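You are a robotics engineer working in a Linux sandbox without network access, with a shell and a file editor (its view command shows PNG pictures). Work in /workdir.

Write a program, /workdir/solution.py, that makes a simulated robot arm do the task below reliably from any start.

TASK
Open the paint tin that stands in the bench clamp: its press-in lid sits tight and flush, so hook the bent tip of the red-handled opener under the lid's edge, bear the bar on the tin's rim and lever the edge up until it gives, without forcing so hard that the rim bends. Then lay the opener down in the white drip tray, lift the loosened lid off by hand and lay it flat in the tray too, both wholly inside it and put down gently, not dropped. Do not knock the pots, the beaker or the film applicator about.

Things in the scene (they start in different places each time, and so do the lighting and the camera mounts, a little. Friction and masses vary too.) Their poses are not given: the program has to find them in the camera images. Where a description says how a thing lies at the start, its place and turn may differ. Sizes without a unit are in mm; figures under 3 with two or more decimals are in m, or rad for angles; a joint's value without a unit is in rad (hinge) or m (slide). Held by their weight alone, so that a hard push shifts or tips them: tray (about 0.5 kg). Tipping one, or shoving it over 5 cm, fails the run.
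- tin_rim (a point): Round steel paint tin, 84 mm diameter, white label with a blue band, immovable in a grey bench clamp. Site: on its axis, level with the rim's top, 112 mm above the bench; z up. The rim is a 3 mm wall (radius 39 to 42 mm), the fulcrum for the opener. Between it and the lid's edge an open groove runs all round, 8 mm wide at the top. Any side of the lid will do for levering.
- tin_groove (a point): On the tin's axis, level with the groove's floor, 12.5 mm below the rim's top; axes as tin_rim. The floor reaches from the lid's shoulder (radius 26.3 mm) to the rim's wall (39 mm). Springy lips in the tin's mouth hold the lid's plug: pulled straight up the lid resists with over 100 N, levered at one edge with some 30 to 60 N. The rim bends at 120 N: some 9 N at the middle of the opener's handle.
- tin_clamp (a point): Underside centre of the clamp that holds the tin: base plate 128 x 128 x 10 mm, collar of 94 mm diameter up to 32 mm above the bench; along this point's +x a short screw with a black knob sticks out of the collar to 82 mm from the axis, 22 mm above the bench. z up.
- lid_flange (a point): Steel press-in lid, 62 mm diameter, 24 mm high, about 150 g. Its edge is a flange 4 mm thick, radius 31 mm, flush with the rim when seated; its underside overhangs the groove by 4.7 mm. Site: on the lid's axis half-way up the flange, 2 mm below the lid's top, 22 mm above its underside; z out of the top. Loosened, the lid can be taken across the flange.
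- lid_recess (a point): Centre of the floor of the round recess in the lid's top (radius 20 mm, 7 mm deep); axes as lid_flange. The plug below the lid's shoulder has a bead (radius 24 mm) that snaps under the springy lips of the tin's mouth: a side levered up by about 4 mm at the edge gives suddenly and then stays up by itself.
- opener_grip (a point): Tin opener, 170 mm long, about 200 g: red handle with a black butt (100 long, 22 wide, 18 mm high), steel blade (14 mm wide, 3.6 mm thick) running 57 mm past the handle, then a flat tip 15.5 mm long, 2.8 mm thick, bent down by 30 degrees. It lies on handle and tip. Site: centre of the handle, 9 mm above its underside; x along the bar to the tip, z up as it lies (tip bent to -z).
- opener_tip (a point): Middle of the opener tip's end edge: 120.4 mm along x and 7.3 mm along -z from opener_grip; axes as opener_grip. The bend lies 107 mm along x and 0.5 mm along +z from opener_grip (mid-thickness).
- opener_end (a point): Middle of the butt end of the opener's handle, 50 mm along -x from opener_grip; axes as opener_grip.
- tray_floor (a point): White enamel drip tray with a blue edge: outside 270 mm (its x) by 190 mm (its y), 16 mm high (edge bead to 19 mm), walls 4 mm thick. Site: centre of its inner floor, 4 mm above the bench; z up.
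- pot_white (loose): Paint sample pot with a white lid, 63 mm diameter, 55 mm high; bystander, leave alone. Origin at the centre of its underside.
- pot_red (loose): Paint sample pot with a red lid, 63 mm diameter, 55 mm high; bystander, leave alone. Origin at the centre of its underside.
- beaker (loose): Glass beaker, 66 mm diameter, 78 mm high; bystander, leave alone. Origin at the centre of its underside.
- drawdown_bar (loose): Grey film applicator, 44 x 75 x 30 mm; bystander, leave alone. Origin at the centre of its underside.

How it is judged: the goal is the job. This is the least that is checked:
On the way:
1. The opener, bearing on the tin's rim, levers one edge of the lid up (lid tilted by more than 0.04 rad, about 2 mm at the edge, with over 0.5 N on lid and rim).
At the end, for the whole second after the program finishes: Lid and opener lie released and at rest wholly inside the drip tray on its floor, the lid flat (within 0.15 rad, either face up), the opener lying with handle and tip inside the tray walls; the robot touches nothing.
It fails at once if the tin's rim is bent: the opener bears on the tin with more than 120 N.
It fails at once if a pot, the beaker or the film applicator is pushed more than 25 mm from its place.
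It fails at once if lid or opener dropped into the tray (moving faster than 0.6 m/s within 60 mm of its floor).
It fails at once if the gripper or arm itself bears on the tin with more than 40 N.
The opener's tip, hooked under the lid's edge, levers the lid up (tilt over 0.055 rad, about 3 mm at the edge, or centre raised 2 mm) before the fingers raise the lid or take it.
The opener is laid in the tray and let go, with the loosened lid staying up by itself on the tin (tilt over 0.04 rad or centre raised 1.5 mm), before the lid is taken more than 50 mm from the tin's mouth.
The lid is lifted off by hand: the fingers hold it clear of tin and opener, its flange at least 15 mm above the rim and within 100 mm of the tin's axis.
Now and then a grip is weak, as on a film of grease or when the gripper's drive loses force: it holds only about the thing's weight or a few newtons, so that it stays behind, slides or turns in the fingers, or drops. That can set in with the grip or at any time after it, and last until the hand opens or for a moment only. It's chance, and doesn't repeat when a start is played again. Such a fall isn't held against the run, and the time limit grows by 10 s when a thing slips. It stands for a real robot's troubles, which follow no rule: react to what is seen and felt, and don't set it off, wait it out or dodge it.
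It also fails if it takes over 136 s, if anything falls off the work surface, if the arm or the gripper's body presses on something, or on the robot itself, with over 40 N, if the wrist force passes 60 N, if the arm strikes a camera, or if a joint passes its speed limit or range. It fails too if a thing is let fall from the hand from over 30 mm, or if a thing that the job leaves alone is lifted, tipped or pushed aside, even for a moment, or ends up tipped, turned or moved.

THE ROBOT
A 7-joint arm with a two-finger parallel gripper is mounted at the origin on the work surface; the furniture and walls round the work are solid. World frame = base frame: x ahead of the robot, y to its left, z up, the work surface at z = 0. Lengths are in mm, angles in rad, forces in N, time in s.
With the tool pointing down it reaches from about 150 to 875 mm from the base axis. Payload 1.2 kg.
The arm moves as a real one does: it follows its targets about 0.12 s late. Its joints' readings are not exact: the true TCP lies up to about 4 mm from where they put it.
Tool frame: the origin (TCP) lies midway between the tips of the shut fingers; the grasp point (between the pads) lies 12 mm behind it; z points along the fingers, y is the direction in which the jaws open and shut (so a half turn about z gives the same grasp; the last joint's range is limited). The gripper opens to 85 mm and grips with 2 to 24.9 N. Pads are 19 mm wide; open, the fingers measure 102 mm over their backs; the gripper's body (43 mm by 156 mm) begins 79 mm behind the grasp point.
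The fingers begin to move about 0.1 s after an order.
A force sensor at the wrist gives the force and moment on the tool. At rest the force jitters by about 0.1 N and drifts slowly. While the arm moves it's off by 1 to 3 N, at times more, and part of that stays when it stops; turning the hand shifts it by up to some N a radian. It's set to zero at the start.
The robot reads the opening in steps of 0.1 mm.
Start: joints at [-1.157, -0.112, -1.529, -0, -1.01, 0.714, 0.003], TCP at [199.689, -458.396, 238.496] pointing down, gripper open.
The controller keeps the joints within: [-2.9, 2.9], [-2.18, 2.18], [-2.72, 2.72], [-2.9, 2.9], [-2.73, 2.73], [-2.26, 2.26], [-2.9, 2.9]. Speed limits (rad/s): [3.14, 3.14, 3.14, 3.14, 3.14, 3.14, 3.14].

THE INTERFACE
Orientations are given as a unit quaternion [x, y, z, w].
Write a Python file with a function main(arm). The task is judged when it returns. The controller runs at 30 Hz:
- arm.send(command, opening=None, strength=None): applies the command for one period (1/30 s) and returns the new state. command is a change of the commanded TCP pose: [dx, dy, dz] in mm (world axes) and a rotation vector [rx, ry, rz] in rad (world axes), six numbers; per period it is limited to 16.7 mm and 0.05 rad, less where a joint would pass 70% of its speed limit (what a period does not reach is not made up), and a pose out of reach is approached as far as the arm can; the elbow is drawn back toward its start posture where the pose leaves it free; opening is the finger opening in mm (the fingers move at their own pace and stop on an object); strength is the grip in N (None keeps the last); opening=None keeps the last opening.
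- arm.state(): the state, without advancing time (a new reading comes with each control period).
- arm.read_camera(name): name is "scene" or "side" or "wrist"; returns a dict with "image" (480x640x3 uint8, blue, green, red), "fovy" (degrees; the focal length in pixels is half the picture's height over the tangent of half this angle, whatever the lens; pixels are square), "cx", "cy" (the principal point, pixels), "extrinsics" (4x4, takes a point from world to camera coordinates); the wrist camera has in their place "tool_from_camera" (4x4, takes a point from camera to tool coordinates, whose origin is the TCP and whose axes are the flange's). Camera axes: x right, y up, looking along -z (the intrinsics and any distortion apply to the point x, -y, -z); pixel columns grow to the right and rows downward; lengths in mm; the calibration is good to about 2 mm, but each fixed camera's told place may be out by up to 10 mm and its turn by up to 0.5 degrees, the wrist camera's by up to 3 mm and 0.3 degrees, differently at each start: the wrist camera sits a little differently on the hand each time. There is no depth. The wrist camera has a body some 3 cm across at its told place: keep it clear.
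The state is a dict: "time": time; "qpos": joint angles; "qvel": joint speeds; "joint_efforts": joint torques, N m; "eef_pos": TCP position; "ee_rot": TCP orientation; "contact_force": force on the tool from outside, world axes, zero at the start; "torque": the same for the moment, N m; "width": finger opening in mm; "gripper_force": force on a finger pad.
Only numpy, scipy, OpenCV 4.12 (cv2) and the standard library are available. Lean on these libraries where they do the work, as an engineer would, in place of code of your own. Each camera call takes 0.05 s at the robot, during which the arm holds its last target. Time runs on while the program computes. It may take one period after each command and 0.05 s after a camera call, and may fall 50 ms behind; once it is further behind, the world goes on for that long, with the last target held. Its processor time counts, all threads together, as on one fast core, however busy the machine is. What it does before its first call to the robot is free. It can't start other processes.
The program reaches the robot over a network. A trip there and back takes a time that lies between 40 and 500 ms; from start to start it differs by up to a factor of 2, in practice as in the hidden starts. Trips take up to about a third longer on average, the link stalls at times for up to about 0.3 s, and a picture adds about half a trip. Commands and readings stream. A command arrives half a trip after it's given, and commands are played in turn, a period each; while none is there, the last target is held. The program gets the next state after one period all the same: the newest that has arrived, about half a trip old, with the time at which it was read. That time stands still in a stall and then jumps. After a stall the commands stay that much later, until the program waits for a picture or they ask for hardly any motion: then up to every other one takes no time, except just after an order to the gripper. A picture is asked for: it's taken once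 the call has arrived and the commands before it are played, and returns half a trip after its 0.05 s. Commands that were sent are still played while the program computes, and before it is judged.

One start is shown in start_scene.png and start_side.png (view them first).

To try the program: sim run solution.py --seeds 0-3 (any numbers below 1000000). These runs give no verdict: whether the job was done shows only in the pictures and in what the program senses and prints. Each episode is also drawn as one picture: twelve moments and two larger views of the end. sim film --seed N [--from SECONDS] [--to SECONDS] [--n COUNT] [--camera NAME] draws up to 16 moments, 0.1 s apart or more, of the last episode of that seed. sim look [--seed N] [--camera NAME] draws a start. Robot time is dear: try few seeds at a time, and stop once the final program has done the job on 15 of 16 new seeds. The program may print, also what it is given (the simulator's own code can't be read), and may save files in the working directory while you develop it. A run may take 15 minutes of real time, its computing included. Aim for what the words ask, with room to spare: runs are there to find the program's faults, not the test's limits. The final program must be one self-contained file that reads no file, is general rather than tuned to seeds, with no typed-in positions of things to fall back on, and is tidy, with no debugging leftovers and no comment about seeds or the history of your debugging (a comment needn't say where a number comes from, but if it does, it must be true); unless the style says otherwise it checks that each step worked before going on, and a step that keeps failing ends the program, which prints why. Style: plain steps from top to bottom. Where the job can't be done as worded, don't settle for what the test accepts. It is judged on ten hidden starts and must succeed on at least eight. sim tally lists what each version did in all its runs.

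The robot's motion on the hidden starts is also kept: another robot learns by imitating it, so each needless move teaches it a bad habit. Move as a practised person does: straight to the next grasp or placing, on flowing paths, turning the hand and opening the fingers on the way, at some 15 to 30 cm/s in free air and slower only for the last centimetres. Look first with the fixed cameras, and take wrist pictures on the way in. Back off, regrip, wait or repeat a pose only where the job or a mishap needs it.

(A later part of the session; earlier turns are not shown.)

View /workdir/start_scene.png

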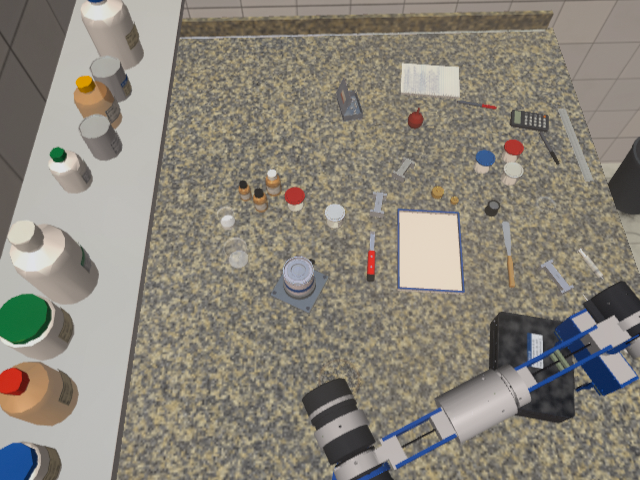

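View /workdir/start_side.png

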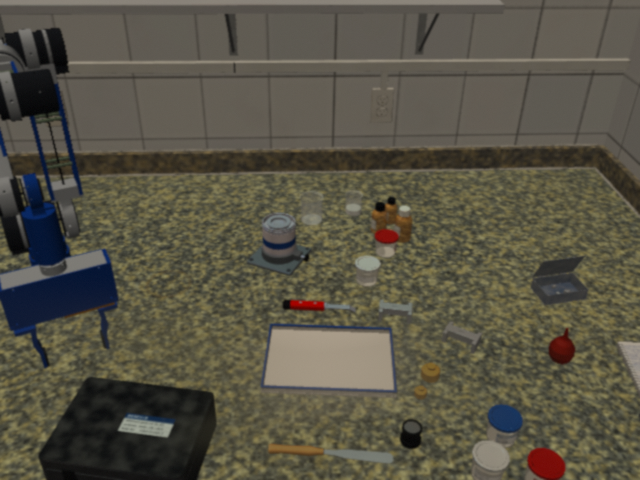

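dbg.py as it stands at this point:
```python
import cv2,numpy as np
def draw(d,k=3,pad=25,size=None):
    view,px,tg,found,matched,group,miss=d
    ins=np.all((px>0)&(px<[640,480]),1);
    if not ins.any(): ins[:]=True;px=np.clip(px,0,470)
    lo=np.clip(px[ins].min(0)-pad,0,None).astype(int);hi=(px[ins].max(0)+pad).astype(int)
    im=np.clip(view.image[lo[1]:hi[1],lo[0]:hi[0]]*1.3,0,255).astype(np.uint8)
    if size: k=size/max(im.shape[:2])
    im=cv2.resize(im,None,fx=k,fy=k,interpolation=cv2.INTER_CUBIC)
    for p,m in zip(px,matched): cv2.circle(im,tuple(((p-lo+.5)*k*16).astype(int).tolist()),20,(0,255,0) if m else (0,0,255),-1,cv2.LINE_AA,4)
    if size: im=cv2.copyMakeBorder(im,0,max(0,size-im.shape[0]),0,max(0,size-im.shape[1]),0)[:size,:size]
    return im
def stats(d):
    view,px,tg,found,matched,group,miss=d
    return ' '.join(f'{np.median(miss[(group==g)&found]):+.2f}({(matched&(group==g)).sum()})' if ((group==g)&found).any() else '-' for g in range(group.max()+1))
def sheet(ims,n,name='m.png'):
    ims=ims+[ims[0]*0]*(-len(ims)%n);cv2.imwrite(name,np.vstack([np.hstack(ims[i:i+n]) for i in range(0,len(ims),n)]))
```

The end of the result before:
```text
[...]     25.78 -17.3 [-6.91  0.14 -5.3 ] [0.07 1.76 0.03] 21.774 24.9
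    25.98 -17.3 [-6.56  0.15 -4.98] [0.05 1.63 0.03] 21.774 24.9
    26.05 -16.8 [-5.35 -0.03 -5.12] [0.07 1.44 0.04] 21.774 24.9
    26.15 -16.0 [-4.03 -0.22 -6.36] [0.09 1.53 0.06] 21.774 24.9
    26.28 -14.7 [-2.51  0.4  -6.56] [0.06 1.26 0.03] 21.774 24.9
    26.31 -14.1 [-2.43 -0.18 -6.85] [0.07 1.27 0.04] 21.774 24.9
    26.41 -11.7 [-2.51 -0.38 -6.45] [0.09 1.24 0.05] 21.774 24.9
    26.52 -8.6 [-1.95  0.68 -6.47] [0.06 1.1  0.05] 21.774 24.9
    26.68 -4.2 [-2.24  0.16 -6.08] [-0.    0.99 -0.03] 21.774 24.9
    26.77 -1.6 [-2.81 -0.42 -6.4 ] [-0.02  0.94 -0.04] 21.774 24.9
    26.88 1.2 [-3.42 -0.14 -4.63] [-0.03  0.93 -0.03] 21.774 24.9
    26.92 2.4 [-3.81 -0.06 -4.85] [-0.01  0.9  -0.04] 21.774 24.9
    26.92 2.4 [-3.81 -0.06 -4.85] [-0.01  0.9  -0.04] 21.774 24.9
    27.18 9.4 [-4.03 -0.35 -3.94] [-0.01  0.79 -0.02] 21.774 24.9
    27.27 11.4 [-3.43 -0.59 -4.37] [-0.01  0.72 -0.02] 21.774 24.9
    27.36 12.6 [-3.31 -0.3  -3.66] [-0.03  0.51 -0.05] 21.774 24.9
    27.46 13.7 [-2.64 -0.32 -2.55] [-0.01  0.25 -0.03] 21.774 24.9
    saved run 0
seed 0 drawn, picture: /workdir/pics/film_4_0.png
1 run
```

```bash
cd /workdir; cat > show.py <<'E'
import pickle,sys,cv2,numpy as np,types
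from dbg import *
log,pics,D=pickle.load(open(f'data/run{sys.argv[1]}.pkl','rb'))
ims=[]
for n,c,s in pics:
    im=c['image'].copy();cv2.putText(im,f"{s['time']:.1f}",(5,20),0,.7,(0,255,255),2);ims.append(im)
sel=[int(a) for a in sys.argv[2:]] or range(len(ims))
sheet([ims[i] for i in sel],4 if len(sel)>9 else 3)
D=[(types.SimpleNamespace(image=d[0]),)+d[1:] for d in D]
for d in D: print(stats(d))
sheet([draw(d,size=400) for d in D],5,'m2.png')
E
python3 show.py 0
```

View /workdir/m.png

```text
+0.34(15) -0.10(15) +0.18(15) +0.29(15) +0.10(15) +0.27(15)
+0.10(16) +0.09(16) -0.31(12) -0.09(12)
+0.08(16) +0.10(16) -0.32(12) -0.08(12) -0.11(16) -0.11(16) +0.01(20)
-0.01(16) +0.09(16) -0.32(10) +0.87(5)
-0.03(16) +0.06(16) -0.20(10) +1.01(5) -0.61(13) -0.49(16) +0.08(11)
-0.21(15) +0.08(37) +0.05(8) +0.06(53)
-0.00(16) +0.06(16) -0.08(10) +0.73(5)
-0.03(16) +0.12(16) -0.10(10) +0.76(5) -1.06(9) -0.86(15) +0.63(11)
+0.22(44) - +0.40(43) -
-0.14(16) +0.06(16) -0.15(10) +0.80(5)
-0.12(16) +0.07(16) -0.19(10) +0.68(5) -1.06(10) -2.21(0) +0.07(17)
-0.21(16) +0.13(16) -0.11(10) +0.61(5)
-0.14(16) +0.22(16) -0.06(10) +0.69(5) -0.56(15) -2.31(0) +0.13(19)
-0.26(16) +0.05(16) -0.05(10) +0.70(5)
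-0.21(16) +0.16(16) -0.01(10) +0.83(4) -0.36(15) -2.00(0) -0.00(20)
-0.28(16) +0.12(16) -0.26(10) +0.69(5)
-0.16(16) +0.10(16) -0.12(10) +0.62(5) -0.78(13) -1.51(4) +0.05(16)
-0.22(16) +0.12(16) -0.06(10) +0.74(5)
-0.18(16) +0.15(16) -0.03(10) +0.79(5) -0.80(13) -1.49(4) -
```

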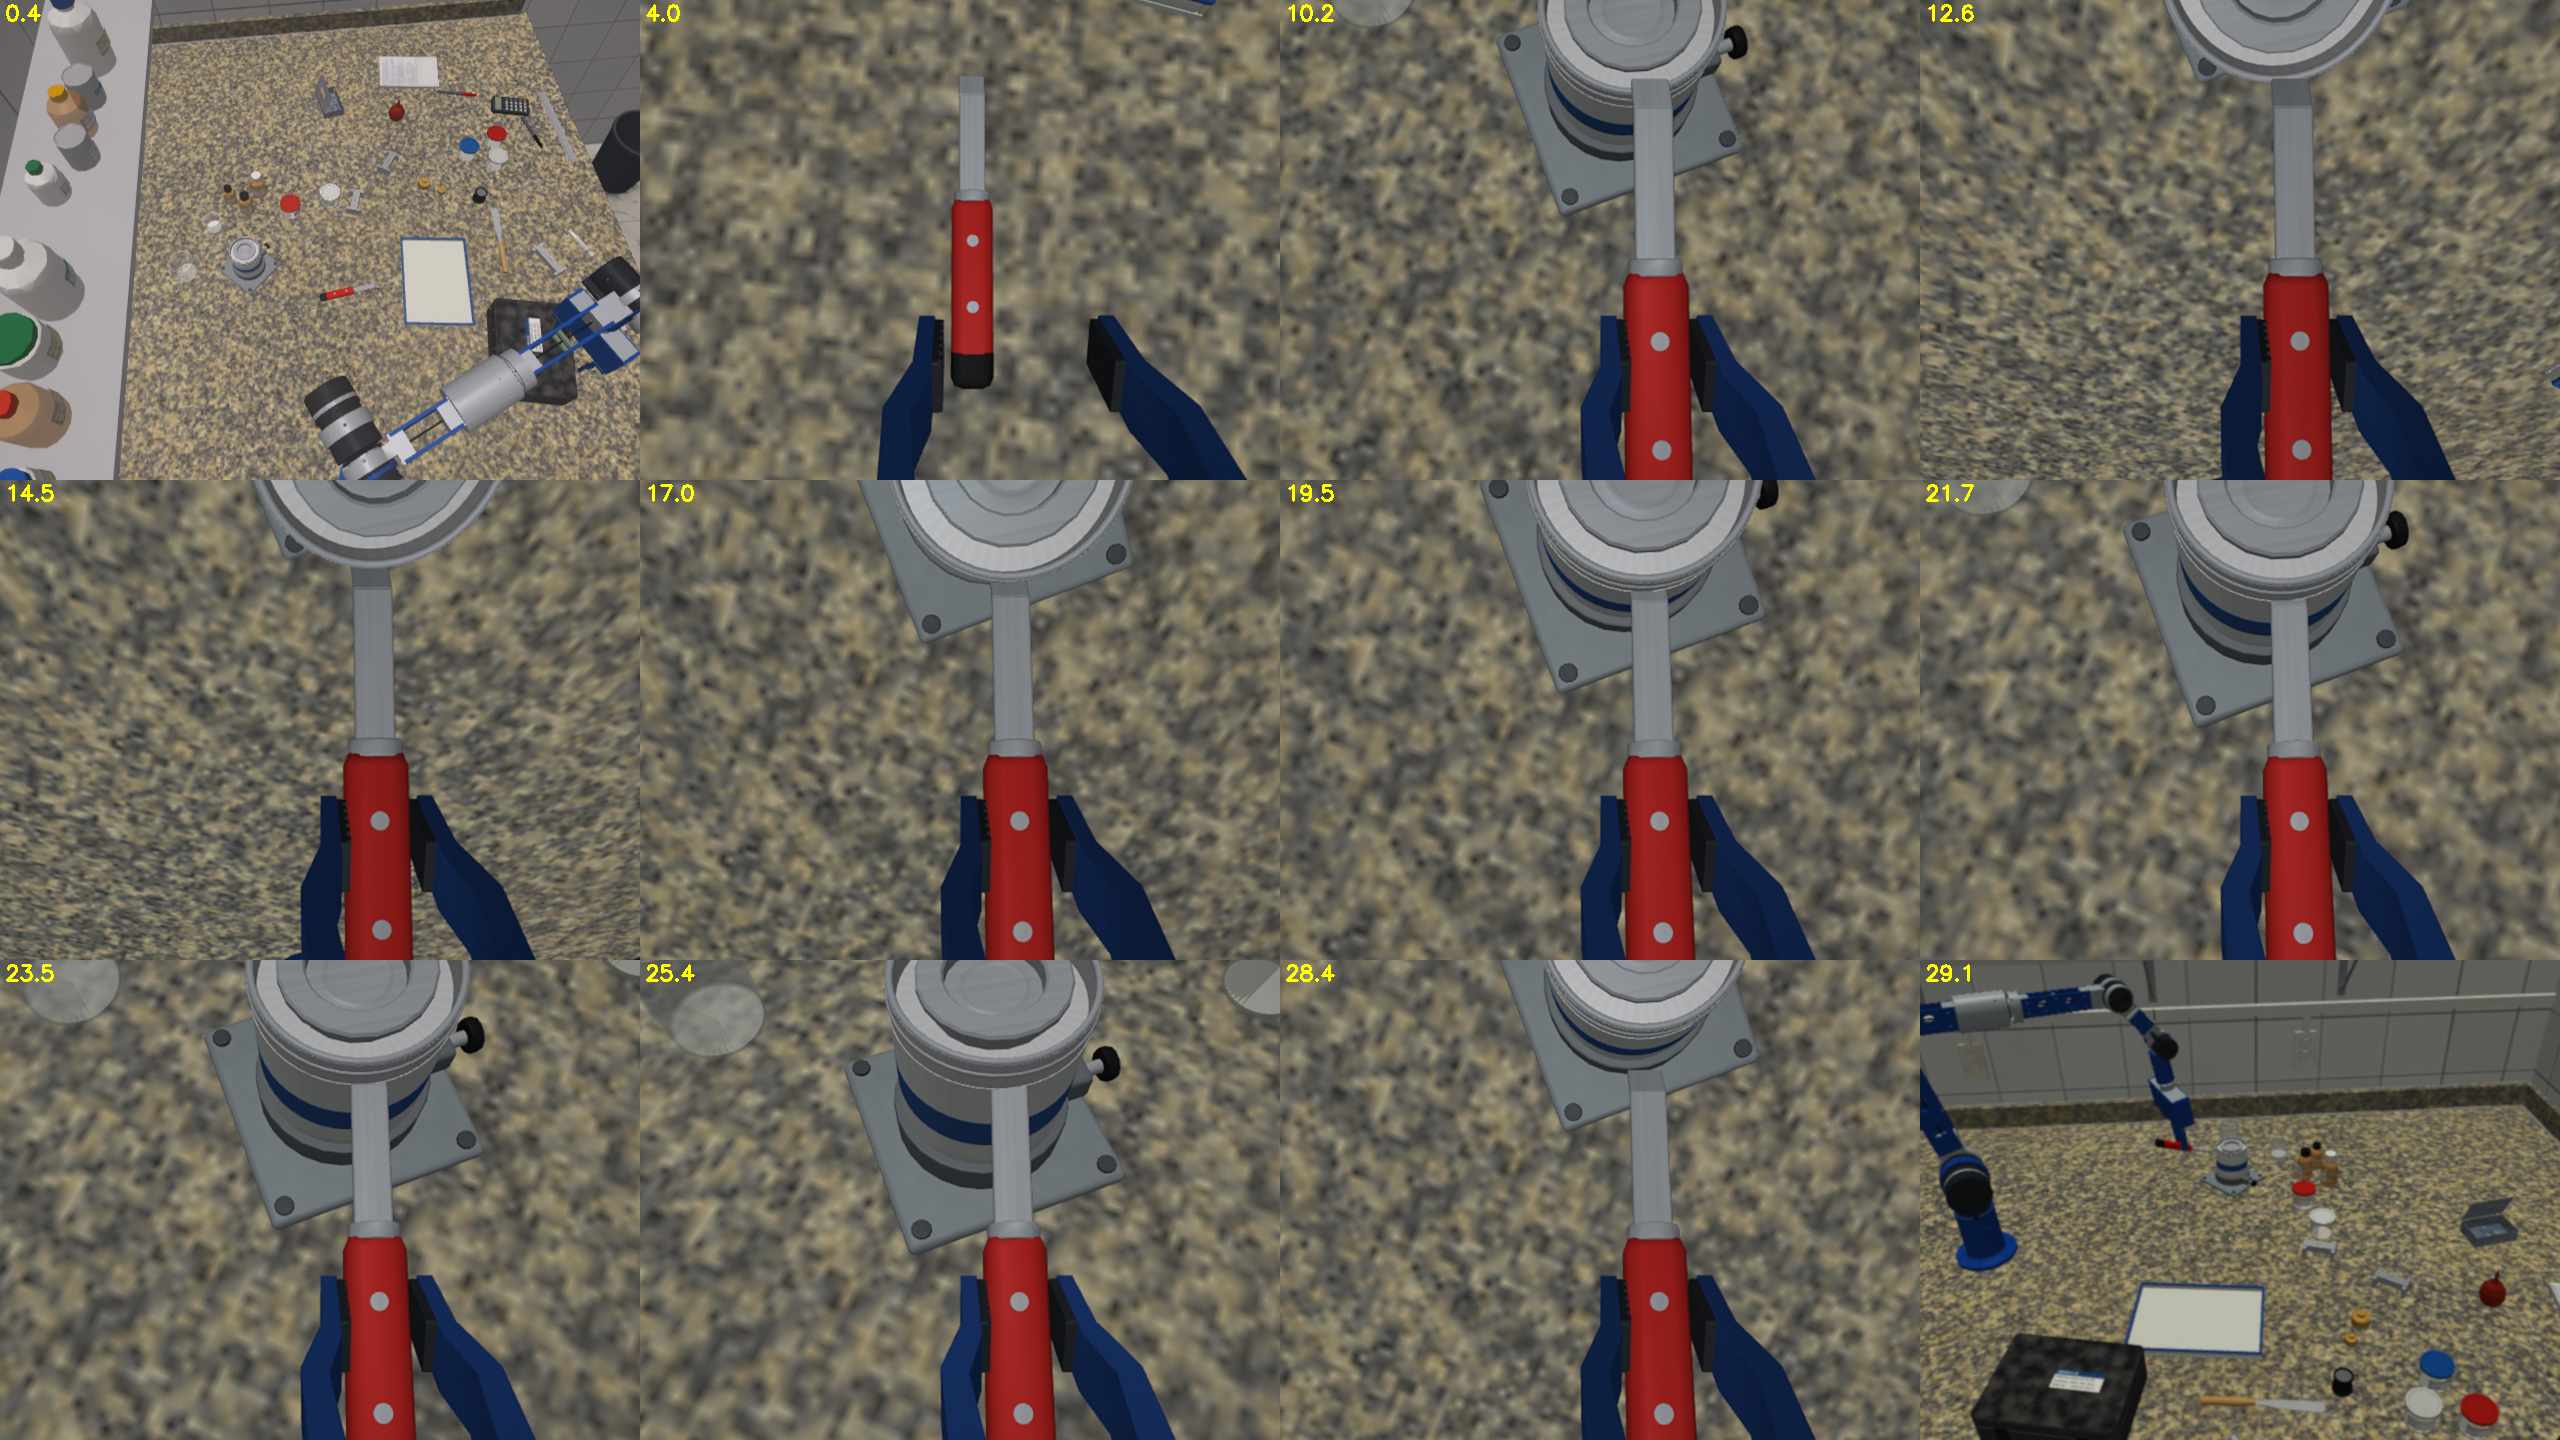

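View /workdir/m2.png

```bash
cd /workdir; python3 -c "
import pickle,cv2,numpy as np
from dbg import *
log,pics,D=pickle.load(open('data/run0.pkl','rb'))
ims=[]
for pi,di in ((2,4),(3,7),(10,18)):
    im=cv2.resize(pics[pi][1]['image'][50:170,310:430],None,fx=6,fy=6,interpolation=cv2.INTER_CUBIC)
    if pi<10:
      for p in D[di][1]: cv2.circle(im,tuple(((p-[310,50]+.5)*6).astype(int).tolist()),2,(0,255,0),-1)
    ims.append(im)
sheet(ims,3,'m3.png')"
```

View /workdir/m3.png

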